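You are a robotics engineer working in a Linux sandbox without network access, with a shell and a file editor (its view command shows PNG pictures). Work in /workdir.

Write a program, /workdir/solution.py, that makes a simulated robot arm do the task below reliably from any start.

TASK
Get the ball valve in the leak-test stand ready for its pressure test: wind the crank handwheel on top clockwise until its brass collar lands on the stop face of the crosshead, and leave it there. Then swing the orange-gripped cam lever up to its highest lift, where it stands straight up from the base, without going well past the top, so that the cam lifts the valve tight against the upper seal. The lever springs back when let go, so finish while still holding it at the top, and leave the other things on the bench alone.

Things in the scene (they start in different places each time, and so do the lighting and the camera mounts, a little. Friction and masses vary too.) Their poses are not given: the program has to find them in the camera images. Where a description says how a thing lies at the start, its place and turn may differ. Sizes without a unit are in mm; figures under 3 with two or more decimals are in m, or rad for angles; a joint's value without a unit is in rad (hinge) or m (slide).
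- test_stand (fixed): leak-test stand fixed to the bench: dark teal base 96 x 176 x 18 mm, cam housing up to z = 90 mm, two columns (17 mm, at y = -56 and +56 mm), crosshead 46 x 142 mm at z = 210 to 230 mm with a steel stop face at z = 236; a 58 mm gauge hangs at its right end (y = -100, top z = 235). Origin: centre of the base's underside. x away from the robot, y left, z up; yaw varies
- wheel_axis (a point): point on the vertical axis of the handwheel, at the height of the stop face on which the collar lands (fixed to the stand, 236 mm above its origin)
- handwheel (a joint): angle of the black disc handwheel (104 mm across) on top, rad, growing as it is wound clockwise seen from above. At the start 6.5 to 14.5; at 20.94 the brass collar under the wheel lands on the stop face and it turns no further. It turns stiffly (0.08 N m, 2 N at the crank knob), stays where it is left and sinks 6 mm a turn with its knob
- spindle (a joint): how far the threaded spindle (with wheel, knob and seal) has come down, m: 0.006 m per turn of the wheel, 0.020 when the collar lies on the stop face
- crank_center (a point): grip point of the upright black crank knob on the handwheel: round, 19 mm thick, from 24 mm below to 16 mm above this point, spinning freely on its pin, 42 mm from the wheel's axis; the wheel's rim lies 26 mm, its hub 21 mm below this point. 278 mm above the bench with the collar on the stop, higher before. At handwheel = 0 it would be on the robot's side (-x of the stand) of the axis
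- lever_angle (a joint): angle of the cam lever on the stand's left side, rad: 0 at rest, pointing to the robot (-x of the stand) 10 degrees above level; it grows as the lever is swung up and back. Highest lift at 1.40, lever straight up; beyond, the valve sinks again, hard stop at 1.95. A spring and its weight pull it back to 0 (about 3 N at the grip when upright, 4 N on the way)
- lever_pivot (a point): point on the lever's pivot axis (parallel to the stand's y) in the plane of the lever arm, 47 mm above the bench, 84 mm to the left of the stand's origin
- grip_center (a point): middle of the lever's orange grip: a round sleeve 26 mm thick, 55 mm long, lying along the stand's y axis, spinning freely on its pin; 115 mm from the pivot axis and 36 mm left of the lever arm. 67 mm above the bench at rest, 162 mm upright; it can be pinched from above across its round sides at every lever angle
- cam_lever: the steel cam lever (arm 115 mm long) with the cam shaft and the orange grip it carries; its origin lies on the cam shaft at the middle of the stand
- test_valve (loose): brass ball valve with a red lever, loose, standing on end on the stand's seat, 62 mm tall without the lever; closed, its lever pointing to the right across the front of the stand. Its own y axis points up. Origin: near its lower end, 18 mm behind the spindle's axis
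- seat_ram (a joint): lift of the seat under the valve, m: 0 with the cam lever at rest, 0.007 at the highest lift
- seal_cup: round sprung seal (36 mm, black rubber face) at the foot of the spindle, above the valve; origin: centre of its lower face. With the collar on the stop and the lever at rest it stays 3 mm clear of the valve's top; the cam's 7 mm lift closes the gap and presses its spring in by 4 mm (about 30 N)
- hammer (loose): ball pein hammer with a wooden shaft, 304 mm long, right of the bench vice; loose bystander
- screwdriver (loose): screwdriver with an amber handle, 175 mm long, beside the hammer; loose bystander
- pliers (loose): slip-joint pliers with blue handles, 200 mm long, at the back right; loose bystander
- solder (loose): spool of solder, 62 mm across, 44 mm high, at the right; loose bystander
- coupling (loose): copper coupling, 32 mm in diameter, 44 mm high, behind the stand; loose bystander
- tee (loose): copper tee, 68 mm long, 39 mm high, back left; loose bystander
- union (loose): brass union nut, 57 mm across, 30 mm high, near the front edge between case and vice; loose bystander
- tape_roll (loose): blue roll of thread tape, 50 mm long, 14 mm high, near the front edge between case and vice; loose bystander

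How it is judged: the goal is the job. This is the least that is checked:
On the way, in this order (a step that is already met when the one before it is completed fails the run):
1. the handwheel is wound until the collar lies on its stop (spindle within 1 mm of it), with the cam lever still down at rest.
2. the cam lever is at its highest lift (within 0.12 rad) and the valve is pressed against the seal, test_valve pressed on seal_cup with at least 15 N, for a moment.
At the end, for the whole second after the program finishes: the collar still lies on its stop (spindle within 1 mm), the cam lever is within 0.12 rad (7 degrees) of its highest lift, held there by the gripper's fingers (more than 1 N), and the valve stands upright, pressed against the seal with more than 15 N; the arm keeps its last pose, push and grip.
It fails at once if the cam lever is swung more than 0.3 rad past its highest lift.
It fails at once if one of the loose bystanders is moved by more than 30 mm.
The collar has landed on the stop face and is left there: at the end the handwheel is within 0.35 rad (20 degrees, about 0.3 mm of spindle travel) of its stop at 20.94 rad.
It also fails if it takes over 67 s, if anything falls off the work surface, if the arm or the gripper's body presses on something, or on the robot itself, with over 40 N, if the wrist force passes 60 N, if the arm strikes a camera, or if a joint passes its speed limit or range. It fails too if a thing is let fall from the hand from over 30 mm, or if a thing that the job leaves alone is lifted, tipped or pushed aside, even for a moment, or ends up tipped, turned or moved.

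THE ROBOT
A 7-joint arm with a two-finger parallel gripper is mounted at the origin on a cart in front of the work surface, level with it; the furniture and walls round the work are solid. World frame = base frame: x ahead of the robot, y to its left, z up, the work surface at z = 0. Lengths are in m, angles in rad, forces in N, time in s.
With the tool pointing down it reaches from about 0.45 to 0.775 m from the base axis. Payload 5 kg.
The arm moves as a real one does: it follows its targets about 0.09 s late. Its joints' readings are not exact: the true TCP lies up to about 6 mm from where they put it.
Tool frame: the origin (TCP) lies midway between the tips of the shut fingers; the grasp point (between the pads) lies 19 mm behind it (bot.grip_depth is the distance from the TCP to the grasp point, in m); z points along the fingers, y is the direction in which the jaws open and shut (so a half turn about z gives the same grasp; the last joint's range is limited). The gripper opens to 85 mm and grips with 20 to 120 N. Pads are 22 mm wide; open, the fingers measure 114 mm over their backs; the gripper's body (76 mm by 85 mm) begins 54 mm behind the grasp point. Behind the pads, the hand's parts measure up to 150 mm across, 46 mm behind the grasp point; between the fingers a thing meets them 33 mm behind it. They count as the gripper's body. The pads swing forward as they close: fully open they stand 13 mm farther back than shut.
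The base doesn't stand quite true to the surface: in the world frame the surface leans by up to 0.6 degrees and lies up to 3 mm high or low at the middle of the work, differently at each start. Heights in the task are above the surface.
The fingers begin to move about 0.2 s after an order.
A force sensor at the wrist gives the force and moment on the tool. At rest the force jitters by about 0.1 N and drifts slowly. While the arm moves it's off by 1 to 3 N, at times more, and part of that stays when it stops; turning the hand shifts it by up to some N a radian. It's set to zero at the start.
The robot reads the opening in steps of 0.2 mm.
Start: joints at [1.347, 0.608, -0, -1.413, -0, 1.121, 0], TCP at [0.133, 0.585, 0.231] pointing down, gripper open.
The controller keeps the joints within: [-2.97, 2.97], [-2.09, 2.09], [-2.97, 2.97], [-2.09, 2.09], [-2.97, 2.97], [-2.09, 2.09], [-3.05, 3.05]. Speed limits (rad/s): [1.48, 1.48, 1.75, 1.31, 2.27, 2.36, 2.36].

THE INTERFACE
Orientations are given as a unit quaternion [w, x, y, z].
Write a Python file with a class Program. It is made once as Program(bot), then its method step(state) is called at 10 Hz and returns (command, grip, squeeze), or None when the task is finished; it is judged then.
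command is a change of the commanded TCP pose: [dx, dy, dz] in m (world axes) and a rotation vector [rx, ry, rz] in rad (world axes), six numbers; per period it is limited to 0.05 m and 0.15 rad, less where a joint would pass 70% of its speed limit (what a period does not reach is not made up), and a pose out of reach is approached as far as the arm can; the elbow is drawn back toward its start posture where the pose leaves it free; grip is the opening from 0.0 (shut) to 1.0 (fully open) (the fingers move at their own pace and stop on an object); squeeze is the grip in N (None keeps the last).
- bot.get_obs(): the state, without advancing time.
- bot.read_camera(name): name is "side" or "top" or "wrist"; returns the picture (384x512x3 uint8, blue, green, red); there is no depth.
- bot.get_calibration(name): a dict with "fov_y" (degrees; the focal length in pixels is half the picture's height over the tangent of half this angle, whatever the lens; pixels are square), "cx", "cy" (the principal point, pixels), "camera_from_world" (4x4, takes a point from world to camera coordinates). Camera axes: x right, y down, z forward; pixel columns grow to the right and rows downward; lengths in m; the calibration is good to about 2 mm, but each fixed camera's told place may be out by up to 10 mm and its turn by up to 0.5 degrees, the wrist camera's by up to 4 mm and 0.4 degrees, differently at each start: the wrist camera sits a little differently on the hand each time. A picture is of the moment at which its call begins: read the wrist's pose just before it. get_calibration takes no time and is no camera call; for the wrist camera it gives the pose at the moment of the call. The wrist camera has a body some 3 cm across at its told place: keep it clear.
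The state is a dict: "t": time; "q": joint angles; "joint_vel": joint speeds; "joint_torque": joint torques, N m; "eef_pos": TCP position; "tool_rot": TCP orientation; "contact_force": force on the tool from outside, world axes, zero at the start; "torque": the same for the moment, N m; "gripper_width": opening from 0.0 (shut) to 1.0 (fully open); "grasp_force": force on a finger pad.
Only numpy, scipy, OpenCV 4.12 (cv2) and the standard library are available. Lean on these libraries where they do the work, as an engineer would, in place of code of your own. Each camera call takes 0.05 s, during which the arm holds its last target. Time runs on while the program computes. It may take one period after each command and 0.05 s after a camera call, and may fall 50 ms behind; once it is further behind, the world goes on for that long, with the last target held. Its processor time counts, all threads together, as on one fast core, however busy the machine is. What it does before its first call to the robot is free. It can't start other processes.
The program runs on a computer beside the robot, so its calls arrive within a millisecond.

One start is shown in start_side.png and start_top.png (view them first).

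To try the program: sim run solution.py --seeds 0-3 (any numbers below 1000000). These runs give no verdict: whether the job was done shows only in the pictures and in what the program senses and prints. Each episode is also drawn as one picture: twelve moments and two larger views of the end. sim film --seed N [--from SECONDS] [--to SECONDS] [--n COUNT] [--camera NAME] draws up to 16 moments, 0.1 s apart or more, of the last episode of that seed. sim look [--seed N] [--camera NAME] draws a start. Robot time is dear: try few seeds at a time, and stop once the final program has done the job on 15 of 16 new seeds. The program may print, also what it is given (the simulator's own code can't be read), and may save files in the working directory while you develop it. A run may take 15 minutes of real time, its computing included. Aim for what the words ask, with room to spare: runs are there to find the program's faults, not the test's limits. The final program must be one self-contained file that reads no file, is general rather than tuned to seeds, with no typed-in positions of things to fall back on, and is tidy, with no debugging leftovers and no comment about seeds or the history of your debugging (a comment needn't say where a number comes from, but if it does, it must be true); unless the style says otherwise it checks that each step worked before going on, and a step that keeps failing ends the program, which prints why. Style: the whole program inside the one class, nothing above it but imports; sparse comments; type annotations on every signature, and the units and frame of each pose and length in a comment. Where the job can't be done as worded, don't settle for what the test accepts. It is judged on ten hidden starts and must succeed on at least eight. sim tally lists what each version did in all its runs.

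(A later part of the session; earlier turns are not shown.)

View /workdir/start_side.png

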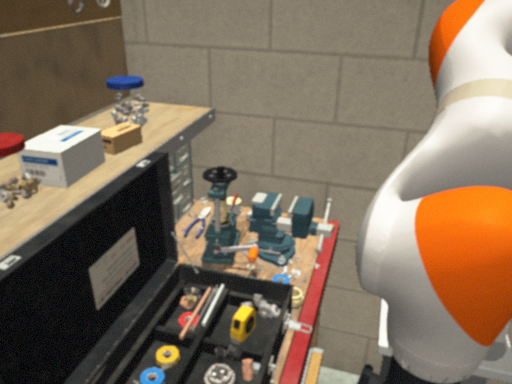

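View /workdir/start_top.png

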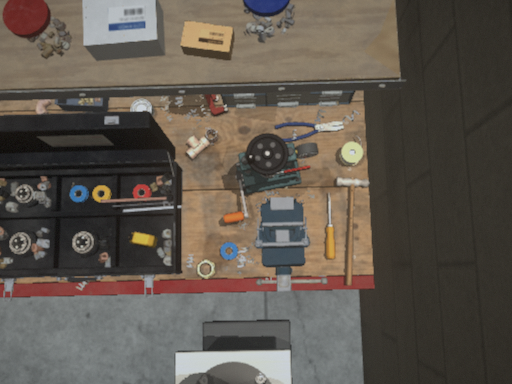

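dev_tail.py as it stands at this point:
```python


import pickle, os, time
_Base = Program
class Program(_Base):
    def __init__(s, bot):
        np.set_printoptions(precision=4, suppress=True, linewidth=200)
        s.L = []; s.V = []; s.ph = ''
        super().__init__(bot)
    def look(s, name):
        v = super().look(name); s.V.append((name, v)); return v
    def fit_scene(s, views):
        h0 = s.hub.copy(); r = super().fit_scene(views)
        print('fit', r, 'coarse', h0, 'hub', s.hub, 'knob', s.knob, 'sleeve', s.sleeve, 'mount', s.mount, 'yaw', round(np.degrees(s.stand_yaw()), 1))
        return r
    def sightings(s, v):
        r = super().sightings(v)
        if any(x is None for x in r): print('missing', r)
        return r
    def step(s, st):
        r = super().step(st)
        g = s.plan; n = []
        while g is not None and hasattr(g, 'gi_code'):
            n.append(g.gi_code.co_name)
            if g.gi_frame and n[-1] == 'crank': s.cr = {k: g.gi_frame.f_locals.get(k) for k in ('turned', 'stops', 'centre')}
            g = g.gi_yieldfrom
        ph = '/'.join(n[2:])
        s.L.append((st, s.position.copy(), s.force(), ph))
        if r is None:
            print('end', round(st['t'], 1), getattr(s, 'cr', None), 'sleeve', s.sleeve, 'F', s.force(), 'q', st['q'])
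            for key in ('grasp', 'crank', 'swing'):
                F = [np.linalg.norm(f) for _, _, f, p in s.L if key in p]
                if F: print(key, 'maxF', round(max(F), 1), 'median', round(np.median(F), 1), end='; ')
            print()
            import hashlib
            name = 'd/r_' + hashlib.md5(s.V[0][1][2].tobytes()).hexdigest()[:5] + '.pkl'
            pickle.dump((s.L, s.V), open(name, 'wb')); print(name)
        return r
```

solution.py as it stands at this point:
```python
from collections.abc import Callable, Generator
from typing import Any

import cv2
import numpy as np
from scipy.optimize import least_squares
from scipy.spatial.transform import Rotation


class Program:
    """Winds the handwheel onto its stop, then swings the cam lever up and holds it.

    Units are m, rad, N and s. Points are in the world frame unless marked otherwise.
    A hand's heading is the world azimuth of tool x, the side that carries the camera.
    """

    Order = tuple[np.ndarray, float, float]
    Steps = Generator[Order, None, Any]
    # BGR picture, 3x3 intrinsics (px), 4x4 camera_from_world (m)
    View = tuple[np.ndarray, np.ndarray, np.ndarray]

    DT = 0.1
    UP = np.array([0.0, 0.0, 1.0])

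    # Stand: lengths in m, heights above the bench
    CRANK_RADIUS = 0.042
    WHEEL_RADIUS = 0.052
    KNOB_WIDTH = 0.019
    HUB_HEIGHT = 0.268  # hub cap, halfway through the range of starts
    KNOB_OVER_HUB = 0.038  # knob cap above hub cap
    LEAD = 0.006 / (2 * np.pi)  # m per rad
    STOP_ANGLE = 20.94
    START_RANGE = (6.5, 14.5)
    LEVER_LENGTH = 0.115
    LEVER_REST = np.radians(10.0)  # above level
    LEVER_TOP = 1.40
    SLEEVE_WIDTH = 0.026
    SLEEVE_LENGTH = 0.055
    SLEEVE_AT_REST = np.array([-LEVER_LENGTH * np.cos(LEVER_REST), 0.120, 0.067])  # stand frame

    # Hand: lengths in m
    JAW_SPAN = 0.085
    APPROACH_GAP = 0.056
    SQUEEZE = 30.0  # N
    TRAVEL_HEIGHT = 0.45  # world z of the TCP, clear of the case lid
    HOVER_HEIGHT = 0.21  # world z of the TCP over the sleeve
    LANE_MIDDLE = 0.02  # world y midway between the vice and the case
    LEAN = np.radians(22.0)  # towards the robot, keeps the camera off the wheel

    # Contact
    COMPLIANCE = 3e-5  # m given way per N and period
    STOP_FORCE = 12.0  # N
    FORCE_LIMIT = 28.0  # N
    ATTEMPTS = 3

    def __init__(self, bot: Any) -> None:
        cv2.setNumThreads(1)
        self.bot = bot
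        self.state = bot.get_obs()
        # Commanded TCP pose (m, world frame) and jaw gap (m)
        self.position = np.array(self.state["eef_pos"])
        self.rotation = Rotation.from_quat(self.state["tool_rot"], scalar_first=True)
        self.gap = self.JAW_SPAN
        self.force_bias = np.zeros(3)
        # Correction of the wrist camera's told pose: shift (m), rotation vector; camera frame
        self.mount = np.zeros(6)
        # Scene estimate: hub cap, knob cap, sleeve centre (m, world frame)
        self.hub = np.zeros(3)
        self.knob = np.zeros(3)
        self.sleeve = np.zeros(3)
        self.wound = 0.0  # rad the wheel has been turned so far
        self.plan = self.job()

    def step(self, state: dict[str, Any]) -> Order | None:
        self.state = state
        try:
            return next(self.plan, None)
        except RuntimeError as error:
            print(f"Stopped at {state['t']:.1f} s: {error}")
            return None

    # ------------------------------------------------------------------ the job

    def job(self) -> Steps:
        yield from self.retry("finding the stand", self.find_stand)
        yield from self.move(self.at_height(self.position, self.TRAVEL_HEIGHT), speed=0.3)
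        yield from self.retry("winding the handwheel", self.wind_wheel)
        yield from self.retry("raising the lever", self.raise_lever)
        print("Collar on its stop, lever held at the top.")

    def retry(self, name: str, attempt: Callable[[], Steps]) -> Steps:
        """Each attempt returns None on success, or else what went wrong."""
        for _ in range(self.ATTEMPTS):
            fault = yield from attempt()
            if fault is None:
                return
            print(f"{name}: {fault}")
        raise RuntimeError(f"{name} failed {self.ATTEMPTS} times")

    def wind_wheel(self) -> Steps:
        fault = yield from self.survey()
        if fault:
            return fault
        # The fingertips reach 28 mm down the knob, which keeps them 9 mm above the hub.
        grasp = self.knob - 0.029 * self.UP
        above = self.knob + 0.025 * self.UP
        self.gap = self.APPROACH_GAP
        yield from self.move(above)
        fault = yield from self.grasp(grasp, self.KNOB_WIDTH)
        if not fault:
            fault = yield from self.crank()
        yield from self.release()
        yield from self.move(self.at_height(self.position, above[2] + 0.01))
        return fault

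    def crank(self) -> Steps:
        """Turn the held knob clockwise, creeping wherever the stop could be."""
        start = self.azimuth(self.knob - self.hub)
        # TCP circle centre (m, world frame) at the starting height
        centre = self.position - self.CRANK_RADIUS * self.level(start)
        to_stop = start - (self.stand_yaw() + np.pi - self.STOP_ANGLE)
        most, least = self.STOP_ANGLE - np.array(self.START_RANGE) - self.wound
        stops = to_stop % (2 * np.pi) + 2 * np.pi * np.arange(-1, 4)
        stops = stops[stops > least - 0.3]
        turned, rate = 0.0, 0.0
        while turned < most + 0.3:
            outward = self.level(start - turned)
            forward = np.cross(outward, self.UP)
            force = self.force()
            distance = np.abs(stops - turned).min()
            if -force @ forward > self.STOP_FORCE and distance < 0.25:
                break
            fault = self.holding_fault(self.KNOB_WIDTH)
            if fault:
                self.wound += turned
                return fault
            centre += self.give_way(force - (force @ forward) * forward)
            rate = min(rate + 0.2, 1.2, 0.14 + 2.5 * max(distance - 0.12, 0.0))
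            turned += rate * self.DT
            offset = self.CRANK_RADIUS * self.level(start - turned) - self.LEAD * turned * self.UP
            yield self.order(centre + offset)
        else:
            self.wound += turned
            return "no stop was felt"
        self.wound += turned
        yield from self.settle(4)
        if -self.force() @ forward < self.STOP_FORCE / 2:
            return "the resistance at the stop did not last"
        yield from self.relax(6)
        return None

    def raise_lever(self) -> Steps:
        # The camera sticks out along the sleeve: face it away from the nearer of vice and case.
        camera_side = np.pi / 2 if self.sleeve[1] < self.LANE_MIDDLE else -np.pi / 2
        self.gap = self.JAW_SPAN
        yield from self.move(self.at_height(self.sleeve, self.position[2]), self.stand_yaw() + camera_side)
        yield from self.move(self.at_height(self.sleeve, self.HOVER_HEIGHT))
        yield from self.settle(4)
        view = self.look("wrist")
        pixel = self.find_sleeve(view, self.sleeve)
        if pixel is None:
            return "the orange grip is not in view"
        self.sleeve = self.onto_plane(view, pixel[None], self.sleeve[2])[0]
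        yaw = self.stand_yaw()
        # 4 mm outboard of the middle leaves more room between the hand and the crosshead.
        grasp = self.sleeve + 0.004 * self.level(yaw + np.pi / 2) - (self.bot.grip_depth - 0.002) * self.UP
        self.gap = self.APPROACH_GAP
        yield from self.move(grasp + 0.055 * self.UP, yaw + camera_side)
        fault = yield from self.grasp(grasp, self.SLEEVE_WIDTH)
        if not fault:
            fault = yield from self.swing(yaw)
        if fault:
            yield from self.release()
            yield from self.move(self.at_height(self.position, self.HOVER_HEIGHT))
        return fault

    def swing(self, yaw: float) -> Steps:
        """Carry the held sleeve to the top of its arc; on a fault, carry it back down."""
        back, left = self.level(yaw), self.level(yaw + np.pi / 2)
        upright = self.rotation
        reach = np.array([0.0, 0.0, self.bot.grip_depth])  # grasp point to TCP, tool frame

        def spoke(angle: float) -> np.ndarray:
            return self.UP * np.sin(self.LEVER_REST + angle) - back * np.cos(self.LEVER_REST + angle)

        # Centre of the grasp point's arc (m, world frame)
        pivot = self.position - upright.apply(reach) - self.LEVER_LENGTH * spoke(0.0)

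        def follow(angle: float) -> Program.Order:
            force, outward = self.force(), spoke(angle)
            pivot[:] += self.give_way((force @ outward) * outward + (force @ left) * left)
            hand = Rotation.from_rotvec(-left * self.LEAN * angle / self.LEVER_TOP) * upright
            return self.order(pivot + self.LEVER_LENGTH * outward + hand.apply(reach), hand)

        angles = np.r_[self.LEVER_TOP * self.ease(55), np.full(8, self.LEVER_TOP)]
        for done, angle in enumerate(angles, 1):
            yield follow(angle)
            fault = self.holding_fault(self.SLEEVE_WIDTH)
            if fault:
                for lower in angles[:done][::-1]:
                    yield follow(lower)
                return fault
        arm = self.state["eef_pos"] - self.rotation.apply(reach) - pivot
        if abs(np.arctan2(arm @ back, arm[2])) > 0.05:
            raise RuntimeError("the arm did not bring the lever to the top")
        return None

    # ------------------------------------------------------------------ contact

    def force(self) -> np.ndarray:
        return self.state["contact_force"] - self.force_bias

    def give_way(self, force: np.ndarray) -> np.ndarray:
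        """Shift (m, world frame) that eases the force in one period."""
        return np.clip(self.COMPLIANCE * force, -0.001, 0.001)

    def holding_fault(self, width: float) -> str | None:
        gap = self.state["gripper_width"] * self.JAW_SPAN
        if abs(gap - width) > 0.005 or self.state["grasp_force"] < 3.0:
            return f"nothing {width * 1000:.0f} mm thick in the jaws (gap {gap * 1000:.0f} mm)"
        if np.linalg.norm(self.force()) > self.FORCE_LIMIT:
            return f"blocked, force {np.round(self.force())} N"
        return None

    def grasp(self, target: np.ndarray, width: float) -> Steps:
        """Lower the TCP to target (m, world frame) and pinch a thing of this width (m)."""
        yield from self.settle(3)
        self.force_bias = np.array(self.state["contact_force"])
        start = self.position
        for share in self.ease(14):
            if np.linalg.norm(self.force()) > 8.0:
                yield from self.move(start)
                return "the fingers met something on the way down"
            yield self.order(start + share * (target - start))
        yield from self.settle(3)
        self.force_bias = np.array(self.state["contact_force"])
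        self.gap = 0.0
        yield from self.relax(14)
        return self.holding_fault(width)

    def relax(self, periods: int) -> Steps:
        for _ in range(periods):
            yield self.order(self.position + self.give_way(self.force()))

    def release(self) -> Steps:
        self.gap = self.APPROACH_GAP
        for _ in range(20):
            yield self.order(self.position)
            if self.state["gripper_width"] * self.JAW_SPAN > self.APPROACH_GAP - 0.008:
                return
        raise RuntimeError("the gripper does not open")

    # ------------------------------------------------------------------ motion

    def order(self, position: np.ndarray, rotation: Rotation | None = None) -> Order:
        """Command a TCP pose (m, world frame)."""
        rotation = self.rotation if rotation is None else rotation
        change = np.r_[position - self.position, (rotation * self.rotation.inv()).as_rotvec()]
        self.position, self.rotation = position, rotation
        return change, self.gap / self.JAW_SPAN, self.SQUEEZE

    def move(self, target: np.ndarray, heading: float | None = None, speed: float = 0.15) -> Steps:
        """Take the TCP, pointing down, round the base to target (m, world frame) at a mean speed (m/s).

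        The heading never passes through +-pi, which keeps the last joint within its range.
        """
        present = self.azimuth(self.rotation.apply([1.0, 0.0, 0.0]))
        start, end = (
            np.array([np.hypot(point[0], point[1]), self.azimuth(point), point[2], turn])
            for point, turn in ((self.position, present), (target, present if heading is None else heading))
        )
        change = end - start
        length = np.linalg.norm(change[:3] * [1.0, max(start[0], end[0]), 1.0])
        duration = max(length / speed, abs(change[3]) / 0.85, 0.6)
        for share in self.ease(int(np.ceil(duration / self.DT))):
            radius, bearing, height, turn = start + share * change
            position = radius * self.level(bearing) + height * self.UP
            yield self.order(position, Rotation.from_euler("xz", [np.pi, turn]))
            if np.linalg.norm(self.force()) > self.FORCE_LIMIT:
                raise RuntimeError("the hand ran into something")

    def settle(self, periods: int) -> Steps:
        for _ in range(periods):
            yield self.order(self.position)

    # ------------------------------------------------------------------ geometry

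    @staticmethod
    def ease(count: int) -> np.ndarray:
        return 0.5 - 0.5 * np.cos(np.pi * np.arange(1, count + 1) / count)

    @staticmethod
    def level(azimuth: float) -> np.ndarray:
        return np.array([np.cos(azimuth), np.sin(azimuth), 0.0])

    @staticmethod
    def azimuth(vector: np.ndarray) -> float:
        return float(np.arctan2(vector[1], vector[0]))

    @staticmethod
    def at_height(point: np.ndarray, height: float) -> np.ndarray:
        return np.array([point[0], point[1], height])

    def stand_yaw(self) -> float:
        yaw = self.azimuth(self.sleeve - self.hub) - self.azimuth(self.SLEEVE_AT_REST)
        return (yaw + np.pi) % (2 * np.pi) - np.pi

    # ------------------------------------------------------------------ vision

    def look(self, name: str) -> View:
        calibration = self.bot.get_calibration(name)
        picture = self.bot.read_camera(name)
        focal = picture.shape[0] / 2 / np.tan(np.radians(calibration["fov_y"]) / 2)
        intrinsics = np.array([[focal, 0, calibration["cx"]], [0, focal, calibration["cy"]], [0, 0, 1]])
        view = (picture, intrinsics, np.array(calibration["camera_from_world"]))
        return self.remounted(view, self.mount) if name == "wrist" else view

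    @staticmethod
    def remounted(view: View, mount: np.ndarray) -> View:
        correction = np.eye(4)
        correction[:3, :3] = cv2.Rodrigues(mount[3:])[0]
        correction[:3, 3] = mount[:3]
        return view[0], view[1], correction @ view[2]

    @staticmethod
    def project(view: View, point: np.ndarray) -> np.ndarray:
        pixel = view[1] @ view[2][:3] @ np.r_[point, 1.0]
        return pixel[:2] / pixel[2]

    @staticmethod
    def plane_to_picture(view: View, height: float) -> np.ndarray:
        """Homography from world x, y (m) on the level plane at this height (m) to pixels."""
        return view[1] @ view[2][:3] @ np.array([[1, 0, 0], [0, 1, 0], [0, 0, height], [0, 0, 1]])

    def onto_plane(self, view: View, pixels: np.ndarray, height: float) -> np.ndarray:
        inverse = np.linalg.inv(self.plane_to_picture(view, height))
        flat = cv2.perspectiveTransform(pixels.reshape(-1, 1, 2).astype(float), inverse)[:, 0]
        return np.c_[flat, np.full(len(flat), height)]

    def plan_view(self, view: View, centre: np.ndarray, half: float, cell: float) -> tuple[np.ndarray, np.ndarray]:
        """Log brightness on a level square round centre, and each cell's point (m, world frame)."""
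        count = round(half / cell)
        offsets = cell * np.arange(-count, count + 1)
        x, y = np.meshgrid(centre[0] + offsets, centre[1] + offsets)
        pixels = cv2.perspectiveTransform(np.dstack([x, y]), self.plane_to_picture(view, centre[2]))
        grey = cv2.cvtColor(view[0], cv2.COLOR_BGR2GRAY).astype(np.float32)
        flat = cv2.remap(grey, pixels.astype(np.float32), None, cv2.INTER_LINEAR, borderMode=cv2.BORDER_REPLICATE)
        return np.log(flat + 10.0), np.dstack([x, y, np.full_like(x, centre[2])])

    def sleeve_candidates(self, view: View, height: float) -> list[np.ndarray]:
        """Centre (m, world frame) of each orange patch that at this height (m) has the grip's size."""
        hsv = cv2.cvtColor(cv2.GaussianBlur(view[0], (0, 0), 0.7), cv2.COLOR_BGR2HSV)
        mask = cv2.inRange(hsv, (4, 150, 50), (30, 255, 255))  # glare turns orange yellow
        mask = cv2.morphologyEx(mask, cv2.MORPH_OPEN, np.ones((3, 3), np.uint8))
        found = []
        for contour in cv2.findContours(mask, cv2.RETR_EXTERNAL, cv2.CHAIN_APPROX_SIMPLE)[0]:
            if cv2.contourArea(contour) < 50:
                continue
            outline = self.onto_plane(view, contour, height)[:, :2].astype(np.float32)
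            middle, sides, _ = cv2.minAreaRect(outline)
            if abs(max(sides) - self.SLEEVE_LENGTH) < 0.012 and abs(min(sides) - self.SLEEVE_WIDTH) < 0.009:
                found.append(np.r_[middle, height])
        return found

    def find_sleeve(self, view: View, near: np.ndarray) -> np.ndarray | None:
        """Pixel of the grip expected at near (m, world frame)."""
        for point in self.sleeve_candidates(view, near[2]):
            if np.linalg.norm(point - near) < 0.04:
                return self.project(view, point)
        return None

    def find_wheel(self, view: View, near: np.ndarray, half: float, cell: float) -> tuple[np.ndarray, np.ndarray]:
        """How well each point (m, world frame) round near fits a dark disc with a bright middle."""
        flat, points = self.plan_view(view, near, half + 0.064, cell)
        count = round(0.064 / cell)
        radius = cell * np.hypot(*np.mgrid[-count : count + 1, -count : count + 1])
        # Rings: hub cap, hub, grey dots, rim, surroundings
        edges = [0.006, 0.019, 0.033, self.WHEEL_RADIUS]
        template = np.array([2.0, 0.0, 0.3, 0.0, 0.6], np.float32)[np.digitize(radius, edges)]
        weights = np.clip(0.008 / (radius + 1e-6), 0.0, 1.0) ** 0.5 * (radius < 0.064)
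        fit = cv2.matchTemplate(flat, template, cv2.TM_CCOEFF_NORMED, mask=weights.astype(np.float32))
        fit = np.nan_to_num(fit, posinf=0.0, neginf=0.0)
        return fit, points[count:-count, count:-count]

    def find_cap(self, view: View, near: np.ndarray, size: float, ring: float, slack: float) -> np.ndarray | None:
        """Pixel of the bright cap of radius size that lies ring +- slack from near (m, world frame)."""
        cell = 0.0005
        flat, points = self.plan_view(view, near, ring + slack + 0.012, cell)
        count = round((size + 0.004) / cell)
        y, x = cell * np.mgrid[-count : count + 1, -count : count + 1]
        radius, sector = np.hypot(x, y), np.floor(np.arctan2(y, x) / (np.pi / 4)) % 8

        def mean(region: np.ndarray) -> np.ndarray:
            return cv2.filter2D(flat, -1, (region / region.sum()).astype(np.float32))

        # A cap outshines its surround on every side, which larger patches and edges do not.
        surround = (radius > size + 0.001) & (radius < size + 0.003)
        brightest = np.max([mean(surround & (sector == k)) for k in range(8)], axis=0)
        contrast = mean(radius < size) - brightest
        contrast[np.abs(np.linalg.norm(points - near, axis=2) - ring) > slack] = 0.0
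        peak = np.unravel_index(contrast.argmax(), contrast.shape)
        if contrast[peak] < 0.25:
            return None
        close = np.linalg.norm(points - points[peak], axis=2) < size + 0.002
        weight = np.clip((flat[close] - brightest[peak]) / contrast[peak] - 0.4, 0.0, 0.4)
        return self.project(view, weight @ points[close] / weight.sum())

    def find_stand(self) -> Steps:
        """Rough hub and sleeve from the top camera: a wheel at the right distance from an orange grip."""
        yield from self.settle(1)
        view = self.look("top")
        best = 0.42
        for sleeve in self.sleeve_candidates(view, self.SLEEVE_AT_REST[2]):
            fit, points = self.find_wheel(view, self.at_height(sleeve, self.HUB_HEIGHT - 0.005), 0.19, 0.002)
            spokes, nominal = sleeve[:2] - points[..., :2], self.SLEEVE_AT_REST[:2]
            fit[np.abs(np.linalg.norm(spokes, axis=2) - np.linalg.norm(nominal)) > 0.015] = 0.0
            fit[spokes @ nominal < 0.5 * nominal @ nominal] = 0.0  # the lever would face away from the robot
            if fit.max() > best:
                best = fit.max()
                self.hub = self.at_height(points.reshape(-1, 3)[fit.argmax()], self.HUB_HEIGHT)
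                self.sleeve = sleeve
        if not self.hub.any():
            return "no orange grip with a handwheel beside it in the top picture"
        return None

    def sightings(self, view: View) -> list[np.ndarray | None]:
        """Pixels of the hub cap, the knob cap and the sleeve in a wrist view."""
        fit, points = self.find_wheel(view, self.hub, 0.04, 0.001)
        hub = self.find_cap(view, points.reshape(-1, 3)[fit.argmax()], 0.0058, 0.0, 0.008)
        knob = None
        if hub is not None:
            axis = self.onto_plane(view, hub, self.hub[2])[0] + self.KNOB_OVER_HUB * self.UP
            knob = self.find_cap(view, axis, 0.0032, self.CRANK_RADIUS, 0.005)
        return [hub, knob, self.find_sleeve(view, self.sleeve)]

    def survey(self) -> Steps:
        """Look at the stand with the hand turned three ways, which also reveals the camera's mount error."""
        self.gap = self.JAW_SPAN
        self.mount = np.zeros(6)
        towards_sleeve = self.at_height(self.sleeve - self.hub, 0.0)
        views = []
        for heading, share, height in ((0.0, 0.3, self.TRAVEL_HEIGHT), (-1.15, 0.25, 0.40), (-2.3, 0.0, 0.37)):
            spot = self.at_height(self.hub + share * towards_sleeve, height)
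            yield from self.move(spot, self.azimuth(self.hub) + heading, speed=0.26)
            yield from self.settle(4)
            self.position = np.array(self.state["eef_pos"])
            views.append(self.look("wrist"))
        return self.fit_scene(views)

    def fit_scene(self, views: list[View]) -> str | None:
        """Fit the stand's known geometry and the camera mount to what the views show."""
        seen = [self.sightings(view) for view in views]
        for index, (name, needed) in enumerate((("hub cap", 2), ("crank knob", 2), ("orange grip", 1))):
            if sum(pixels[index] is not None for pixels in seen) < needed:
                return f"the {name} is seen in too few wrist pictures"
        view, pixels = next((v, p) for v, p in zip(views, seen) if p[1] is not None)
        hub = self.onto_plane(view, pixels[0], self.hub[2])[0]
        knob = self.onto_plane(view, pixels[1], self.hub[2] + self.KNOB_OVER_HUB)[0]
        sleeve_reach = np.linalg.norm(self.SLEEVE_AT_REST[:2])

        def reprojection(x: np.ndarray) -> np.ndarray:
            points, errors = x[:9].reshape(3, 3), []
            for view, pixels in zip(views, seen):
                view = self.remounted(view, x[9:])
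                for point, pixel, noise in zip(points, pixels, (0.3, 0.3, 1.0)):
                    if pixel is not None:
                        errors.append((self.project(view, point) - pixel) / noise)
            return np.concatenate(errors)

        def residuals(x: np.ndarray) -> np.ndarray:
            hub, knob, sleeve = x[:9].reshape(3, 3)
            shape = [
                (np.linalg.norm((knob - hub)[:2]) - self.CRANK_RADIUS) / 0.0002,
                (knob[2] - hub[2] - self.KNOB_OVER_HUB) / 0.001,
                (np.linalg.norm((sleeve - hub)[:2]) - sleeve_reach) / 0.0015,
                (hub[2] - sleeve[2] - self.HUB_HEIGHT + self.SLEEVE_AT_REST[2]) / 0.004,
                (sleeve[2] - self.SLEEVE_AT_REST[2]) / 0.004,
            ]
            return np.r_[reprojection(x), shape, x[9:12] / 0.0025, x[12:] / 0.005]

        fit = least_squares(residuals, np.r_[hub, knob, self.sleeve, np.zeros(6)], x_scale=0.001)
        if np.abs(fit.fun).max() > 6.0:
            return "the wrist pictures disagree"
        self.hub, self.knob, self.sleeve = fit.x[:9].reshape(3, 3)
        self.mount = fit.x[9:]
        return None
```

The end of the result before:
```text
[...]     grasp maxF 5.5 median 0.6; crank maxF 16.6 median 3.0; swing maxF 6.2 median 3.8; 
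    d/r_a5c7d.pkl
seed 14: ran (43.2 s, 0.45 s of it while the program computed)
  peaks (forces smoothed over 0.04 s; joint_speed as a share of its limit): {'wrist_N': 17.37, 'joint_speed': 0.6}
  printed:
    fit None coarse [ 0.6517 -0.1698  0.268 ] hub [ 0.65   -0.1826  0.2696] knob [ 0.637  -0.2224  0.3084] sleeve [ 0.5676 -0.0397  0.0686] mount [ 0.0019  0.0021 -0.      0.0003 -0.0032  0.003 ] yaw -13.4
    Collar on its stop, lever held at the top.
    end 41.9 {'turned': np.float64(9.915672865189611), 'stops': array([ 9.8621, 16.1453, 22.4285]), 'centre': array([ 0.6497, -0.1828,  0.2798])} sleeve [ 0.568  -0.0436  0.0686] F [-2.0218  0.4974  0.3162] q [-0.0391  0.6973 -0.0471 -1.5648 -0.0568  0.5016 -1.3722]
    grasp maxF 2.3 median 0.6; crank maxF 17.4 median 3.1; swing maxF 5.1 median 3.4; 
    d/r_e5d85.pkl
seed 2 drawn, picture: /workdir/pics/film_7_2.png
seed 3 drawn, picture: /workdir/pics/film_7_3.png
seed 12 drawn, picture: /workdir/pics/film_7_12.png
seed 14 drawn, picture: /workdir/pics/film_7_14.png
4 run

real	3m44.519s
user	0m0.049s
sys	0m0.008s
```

```bash
cd /workdir; cat > off3.py <<'E'
import sys
exec(open('off.py').read().split("for n in")[0])
rows=[]
for f in sys.argv[1:]:
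    L,V=pickle.load(open(f,'rb'))
    p=Program(b); p.look=lambda n:V[0][1]; top(p,None)
    vs=[x[1] for x in V[1:4]]; row=[]
    for w in vs:
        S=p.sightings(w); im=cv2.resize((255*(w[0]/255.)**.6).astype('u1'),None,fx=2,fy=2)
        for q,c in zip(S,[(0,255,0),(0,0,255),(255,0,0)]):
            if q is not None: cv2.circle(im,tuple((2*q+.5).astype(int)),18,c,1)
        row.append(im[80:600,260:900])
    print(f,p.fit_scene(vs),p.hub,p.knob,p.sleeve); rows.append(np.hstack(row))
cv2.imwrite('m.png',np.vstack(rows[:3]))
E
python3 off3.py d/r_4f2fd.pkl d/r_d0d02.pkl d/r_a5c7d.pkl d/r_e5d85.pkl
```

View /workdir/m.png

```text
res [  1.7   2.3   5.1  -5.1  -0.2  -2.9   7.9   3.8 -13.2   6.7   0.4  -2.2  -8.7   7.8   7.2 -13.    0.9   0.6  -2.2  12.    3.   -4.7  -1.    3.2
   7.7   3.4   8.4  -3.8   4.2]
d/r_4f2fd.pkl the wrist pictures disagree [ 0.6322 -0.0139  0.268 ] [0. 0. 0.] [0.4742 0.0341 0.067 ]
res [ 0.7  0.2  0.5 -0.2 -0.7  0.1 -0.4  0.4 -0.8  0.4 -0.3 -0.2  0.  -0.3  0.3 -0.5 -0.5 -0.4  0.3  0.3  0.4 -0.5  0.5  0.3  1.2  0.  -0.2  0.3  0.7]
d/r_d0d02.pkl None [ 0.6362 -0.1175  0.2681] [ 0.6157 -0.1542  0.3064] [ 0.4971 -0.0276  0.0689]
res [ 0.8 -0.1  0.5 -0.1 -0.8 -0.5 -0.3  1.2 -0.7  0.1 -0.2  0.2 -0.2 -0.3  0.2 -0.4  0.  -1.   0.3  0.6 -0.3  0.1  0.8  0.1 -0.5 -0.6 -0.3 -0.6  0.7]
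d/r_a5c7d.pkl None [ 0.6651 -0.0829  0.2715] [ 0.6435 -0.0468  0.31  ] [0.5843 0.0605 0.0701]
res [ 0.6 -0.1  0.3 -0.2 -0.3 -0.1 -0.1  0.8 -0.5  0.3 -0.3  0.1 -0.   0.1  0.  -0.7 -0.1 -0.5 -0.3  0.8 -0.  -0.   0.4  0.8  0.8 -0.   0.1 -0.6  0.6]
d/r_e5d85.pkl None [ 0.65   -0.1826  0.2696] [ 0.637  -0.2224  0.3084] [ 0.5676 -0.0397  0.0686]
```

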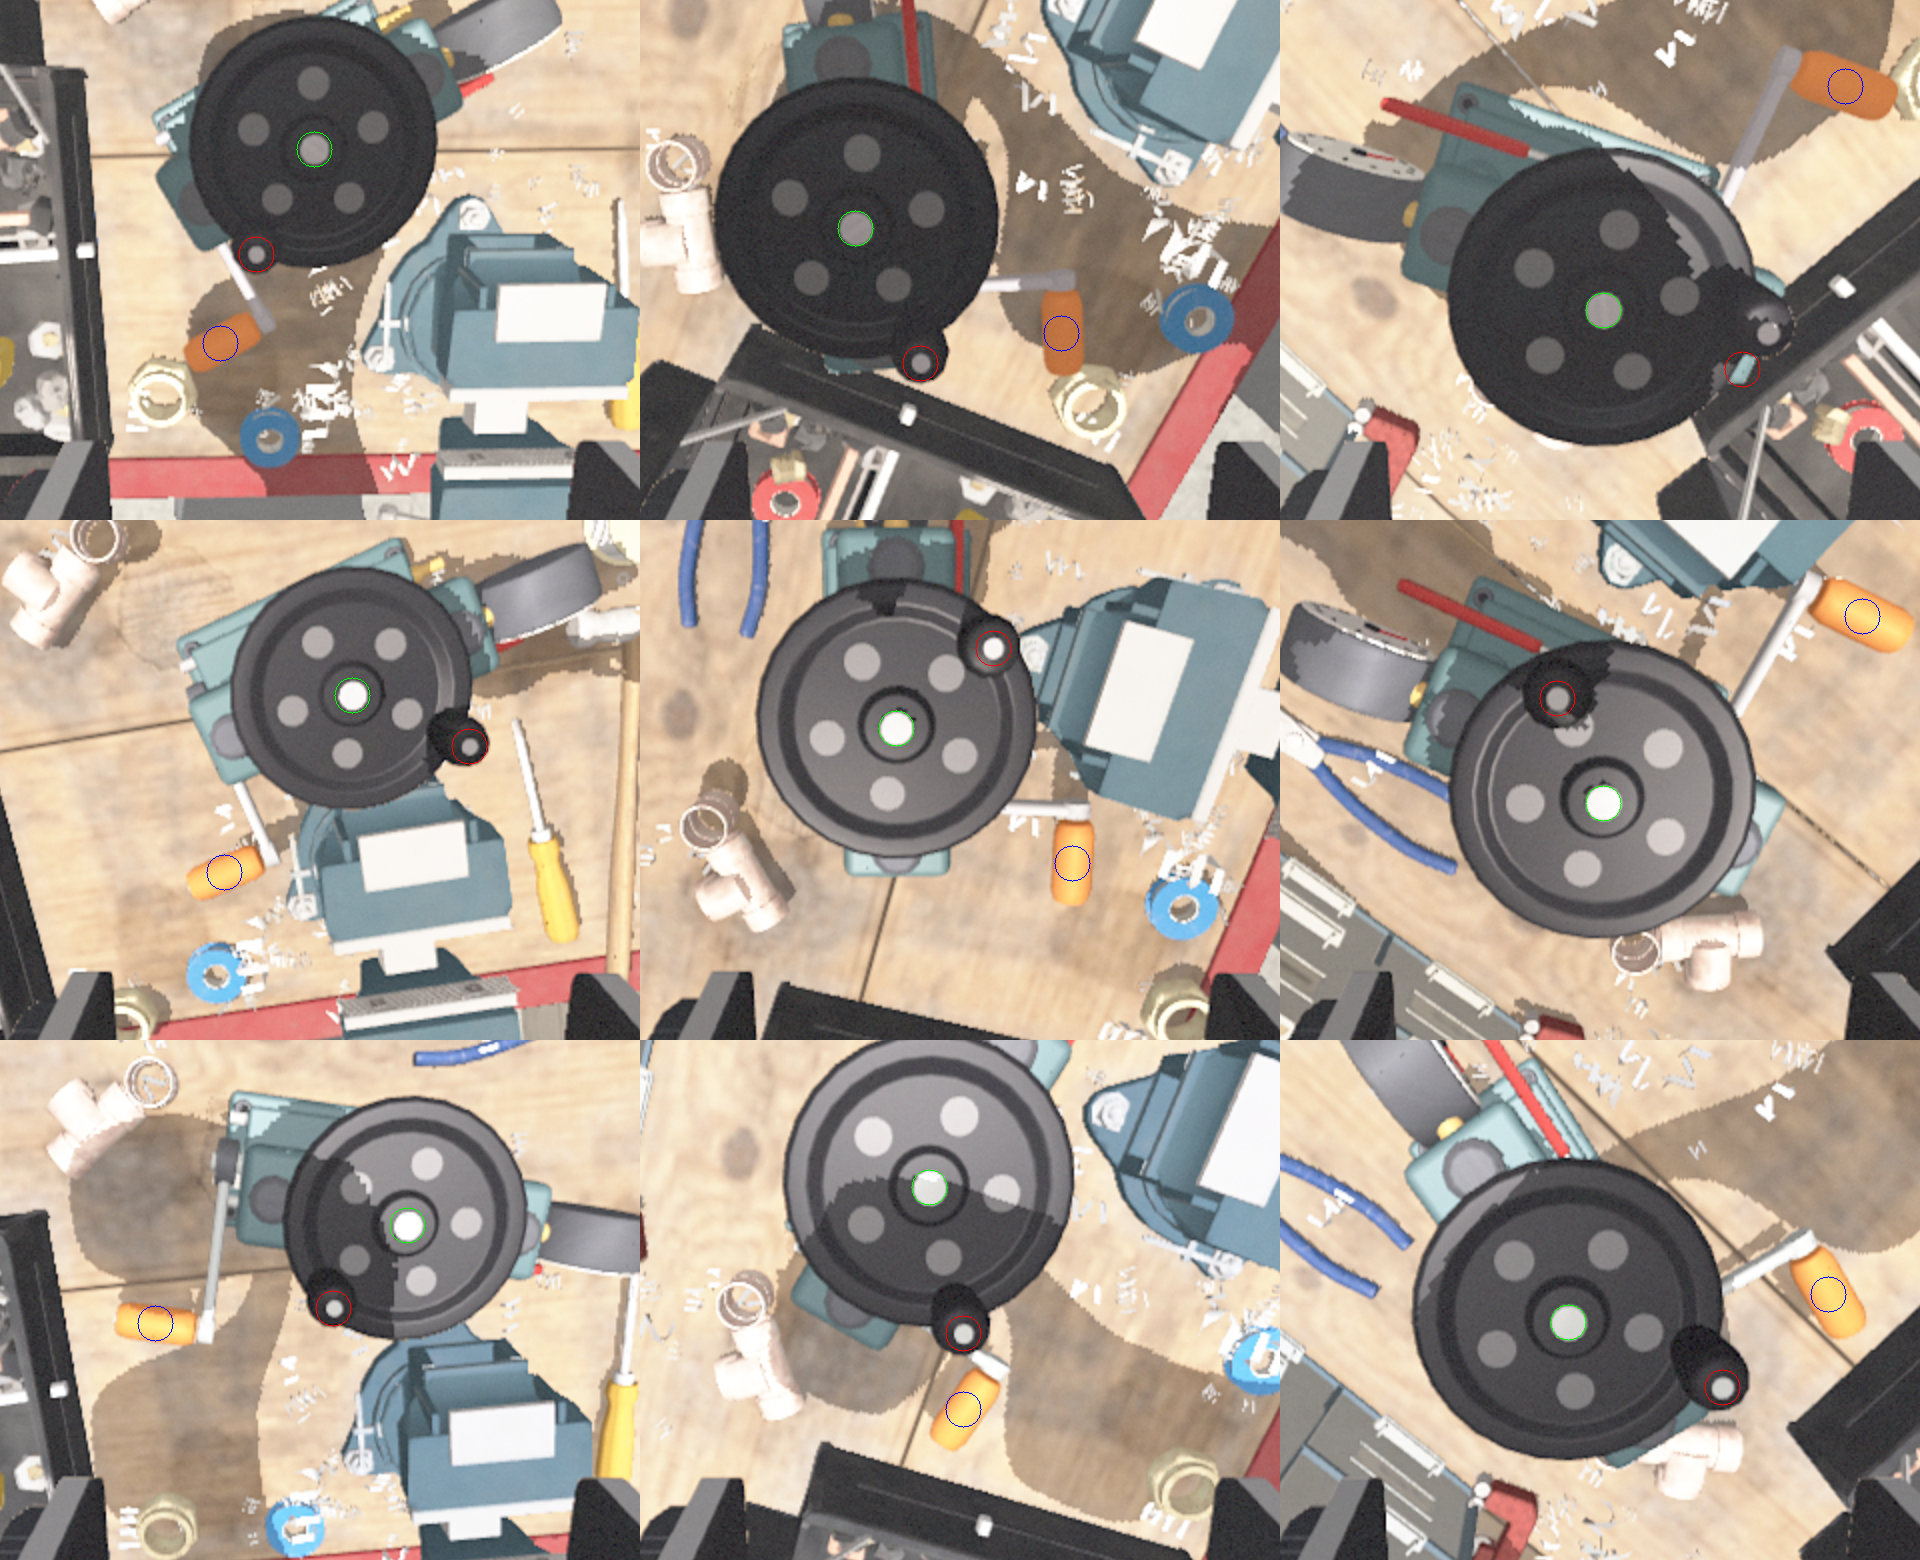

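```bash
cd /workdir; python3 - <<'E'
s=open('solution.py').read()
def rep(a,b):
    global s
    assert s.count(a)==1,(a,s.count(a)); s=s.replace(a,b)
a=s.index("    def find_cap("); b=s.index("    def find_stand(")
s=s[:a]+'''    def cap_contrast(self, flat: np.ndarray, size: float) -> np.ndarray:
        """By how much a disc of radius size (m) outshines its surround on every side, per cell."""
        count = round((size + 0.004) / self.CAP_CELL)
        y, x = self.CAP_CELL * np.mgrid[-count : count + 1, -count : count + 1]
        radius, sector = np.hypot(x, y), np.floor(np.arctan2(y, x) / (np.pi / 4)) % 8

        def mean(region: np.ndarray) -> np.ndarray:
            return cv2.filter2D(flat, -1, (region / region.sum()).astype(np.float32))

        surround = (radius > size + 0.001) & (radius < size + 0.003)
        return mean(radius < size) - np.max([mean(surround & (sector == k)) for k in range(8)], axis=0)

    def find_cap(self, view: View, near: np.ndarray, size: float, slack: float) -> np.ndarray | None:
        """Pixel of the bright cap of radius size (m) within slack (m) of near (m, world frame)."""
        flat, points = self.plan_view(view, near, slack + size + 0.005, self.CAP_CELL)
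        contrast = self.cap_contrast(flat, size) * (np.linalg.norm(points - near, axis=2) < slack)
        if contrast.max() < 0.25:
            return None
        distance = np.linalg.norm(points - points.reshape(-1, 3)[contrast.argmax()], axis=2)
        close = distance < size + 0.002
        brightness = (flat[close] - flat[distance < size].mean()) / contrast.max()
        weight = np.clip(brightness + 0.6, 0.0, 0.4)
        return self.project(view, weight @ points[close] / weight.sum())

    def find_hub(self, view: View) -> np.ndarray | None:
        fit, points = self.find_wheel(view, self.hub, 0.04, 0.001)
        return self.find_cap(view, points.reshape(-1, 3)[fit.argmax()], self.HUB_CAP_RADIUS, 0.008)

    def find_knobs(self, views: list[View], hubs: list[np.ndarray | None]) -> list[np.ndarray | None]:
        """Pixel of the knob cap in each view, at the place on the crank circle that the views agree on."""
        axes, votes = {}, 0.0
        for index, (view, hub) in enumerate(zip(views, hubs)):
            if hub is not None:
                axes[index] = self.onto_plane(view, hub, self.hub[2])[0] + self.KNOB_OVER_HUB * self.UP
                flat, points = self.plan_view(view, axes[index], self.CRANK_RADIUS + 0.014, self.CAP_CELL)
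                contrast = np.clip(self.cap_contrast(flat, self.KNOB_CAP_RADIUS), 0.0, 0.8)
                spokes = points - axes[index]
                on_circle = np.abs(np.linalg.norm(spokes, axis=2) - self.CRANK_RADIUS) < 0.005
                votes = votes + cv2.GaussianBlur(contrast, (0, 0), 3.0) * on_circle
                spoke = spokes.reshape(-1, 3)[votes.argmax()]
        return [
            self.find_cap(view, axes[index] + spoke, self.KNOB_CAP_RADIUS, 0.004) if index in axes else None
            for index, view in enumerate(views)
        ]

'''+s[b:]
a=s.index("    def sightings("); b=s.index("    def survey(")
s=s[:a]+'''    def sightings(self, views: list[View]) -> list[tuple[int, View, np.ndarray]]:
        """What each wrist view shows: (0 hub cap, 1 knob cap, 2 sleeve), the view, the pixel."""
        hubs = [self.find_hub(view) for view in views]
        table = [hubs, self.find_knobs(views, hubs), [self.find_sleeve(view, self.sleeve) for view in views]]
        return [
            (thing, view, pixel)
            for thing, pixels in enumerate(table)
            for view, pixel in zip(views, pixels)
            if pixel is not None
        ]

'''+s[b:]
a=s.index("    def fit_scene(")
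s=s[:a]+'''    def fit_scene(self, views: list[View]) -> str | None:
        """Fit the stand's known geometry and the camera mount to the views; one sighting may be dropped."""
        seen = self.sightings(views)
        heights = self.HUB_HEIGHT, self.HUB_HEIGHT + self.KNOB_OVER_HUB, self.SLEEVE_AT_REST[2]
        noise = 0.3, 0.3, 1.0  # px

        def residuals(x: np.ndarray) -> np.ndarray:
            hub, knob, sleeve = points = x[:9].reshape(3, 3)
            misses = [(self.project(self.remounted(v, x[9:]), points[k]) - pixel) / noise[k] for k, v, pixel in seen]
            shape = [
                (np.linalg.norm((knob - hub)[:2]) - self.CRANK_RADIUS) / 0.0002,
                (knob[2] - hub[2] - self.KNOB_OVER_HUB) / 0.001,
                (np.linalg.norm((sleeve - hub)[:2]) - np.linalg.norm(self.SLEEVE_AT_REST[:2])) / 0.0015,
                (hub[2] - sleeve[2] - heights[0] + heights[2]) / 0.004,
                (sleeve[2] - heights[2]) / 0.004,
            ]
            return np.r_[np.ravel(misses), shape, x[9:12] / 0.0025, x[12:] / 0.005]

        for _ in range(2):
            guess = []
            for thing, (name, needed) in enumerate((("hub cap", 2), ("crank knob", 2), ("orange grip", 1))):
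                places = [self.onto_plane(view, pixel, heights[k])[0] for k, view, pixel in seen if k == thing]
                if len(places) < needed:
                    return f"the {name} is seen in too few wrist pictures"
                guess.extend(np.median(places, axis=0))
            fit = least_squares(residuals, np.r_[guess, np.zeros(6)], x_scale=0.001, loss="soft_l1", f_scale=2.0)
            if np.abs(fit.fun).max() < 4.5:
                self.hub, self.knob, self.sleeve = fit.x[:9].reshape(3, 3)
                self.mount = fit.x[9:]
                return None
            del seen[np.abs(fit.fun[: 2 * len(seen)]).argmax() // 2]
        return "the wrist pictures disagree"
'''
rep("    KNOB_OVER_HUB = 0.038  # knob cap above hub cap\n","    KNOB_OVER_HUB = 0.0385  # knob cap above hub cap\n    HUB_CAP_RADIUS = 0.0058\n    KNOB_CAP_RADIUS = 0.0032\n")
rep('    UP = np.array([0.0, 0.0, 1.0])\n','    UP = np.array([0.0, 0.0, 1.0])\n    CAP_CELL = 0.0005  # m per cell of the plan views in which caps are sought\n')
rep('''        views = []
''','''        shift = 0.3 * self.surveys  # a repeated survey gets fresh viewpoints
        self.surveys += 1
        views = []
''')
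rep("self.azimuth(self.hub) + heading,","self.azimuth(self.hub) + heading + shift,")
rep("        self.plan = self.job()","        self.surveys = 0\n        self.plan = self.job()")
rep('''        if pixel is None:
            return "the orange grip is not in view"
        self.sleeve = self.onto_plane(view, pixel[None], self.sleeve[2])[0]
''','''        if pixel is not None:  # otherwise the survey's estimate stands
            self.sleeve = self.onto_plane(view, pixel, self.sleeve[2])[0]
''')
open('solution.py','w').write(s)
s=open('dev_tail.py').read()
rep("if any(x is None for x in r): print('missing', r)","if len(r) < 9: print('missing', [k for k, _, _ in r])")
open('dev_tail.py','w').write(s)
E
cat > off3.py <<'E'
import sys
exec(open('off.py').read().split("for n in")[0])
for f in sys.argv[1:]:
    L,V=pickle.load(open(f,'rb'))
    p=Program(b); p.look=lambda n:V[0][1]; top(p,None)
    vs=[x[1] for x in V[1:4]]
    fc=p.find_cap; cs=[]
    def spy2(view,near,size,slack):
        flat, points = p.plan_view(view, near, slack + size + 0.005, p.CAP_CELL)
        cs.append(round(float((p.cap_contrast(flat, size) * (np.linalg.norm(points - near, axis=2) < slack)).max()),2)); return fc(view,near,size,slack)
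    p.find_cap=spy2; t=time.process_time()
    print(f,p.fit_scene(vs),p.hub,p.knob,p.sleeve,cs,round(time.process_time()-t,2), 'hover',p.find_sleeve(V[-1][1],p.sleeve))
E
python3 off3.py d/r_*.pkl
```

View /workdir/pics/film_7_2.png

```text
res [ 0.4 -0.1 -0.3  0.6  0.3 -0.3  0.4 -0.2 -0.3  0.5 -0.3 -0.3 -0.6 -0.1  0.3  0.   0.2 -0.4  0.5  0.5 -0.8  0.7  0.3  0.4 -0.  -0.2 -0.3 -0.7  0.3]
d/r_4f2fd.pkl None [ 0.6278 -0.0088  0.2718] [0.5935 0.0155 0.3108] [0.4728 0.0439 0.0681] [1.25, 1.28, 1.34, 1.12, 1.11, 0.58] 1.54 hover [412.5446  82.4911]
res [ 0.5 -0.  -0.   0.2 -0.   0.2 -0.   0.  -0.2  0.1  0.1 -0.2 -0.5 -0.3 -0.3 -0.1 -0.3 -0.8  0.2  0.5  0.6 -0.3  1.1 -0.4  0.  -0.6 -0.9  0.2  0.3]
d/r_97342.pkl None [ 0.6553 -0.0671  0.2711] [ 0.6818 -0.0997  0.3101] [0.55   0.0611 0.0712] [1.25, 1.17, 1.37, 1.27, 1.43, 1.12] 1.11 hover [276.6644 178.5465]
res [ 0.7 -0.2 -0.3  1.2 -0.1 -0.4  0.6 -0.  -0.6  0.2  0.1 -0.3 -0.8 -0.5 -0.1  0.2  0.  -1.   0.3  0.2 -0.3  0.1  0.7  0.1 -0.5 -0.6 -0.3 -0.5  0.8]
d/r_a5c7d.pkl None [ 0.6651 -0.0829  0.2712] [ 0.6435 -0.0468  0.31  ] [0.5843 0.0605 0.0698] [0.85, 0.58, 1.43, 1.43, 1.5, 1.52] 1.0 hover [276.4093 175.5799]
res [ 0.6  0.2 -0.4  0.4  0.  -0.4  0.6 -0.1 -0.9  0.4  0.4 -0.3 -0.7  0.1 -0.3 -0.2 -0.5 -0.4  0.4  0.   0.4 -0.5  0.5  0.3  1.2  0.  -0.2  0.3  0.7]
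d/r_d0d02.pkl None [ 0.6362 -0.1175  0.268 ] [ 0.6157 -0.1542  0.3065] [ 0.4972 -0.0275  0.0688] [1.52, 1.0, 0.9, 1.33, 0.92, 0.86] 1.05 hover [279.7893 185.5296]
res [ 0.5 -0.2 -0.2  0.7 -0.  -0.1  0.4 -0.1 -0.5  0.3  0.  -0.6 -0.3 -0.1 -0.3  0.1 -0.1 -0.5 -0.2  0.5 -0.  -0.   0.4  0.8  0.8 -0.  -0.  -0.6  0.6]
d/r_e5d85.pkl None [ 0.6501 -0.1826  0.2694] [ 0.637  -0.2224  0.3084] [ 0.5676 -0.0397  0.0684] [0.72, 0.97, 1.42, 1.12, 1.13, 0.96] 1.06 hover [280.9616 184.0498]
```

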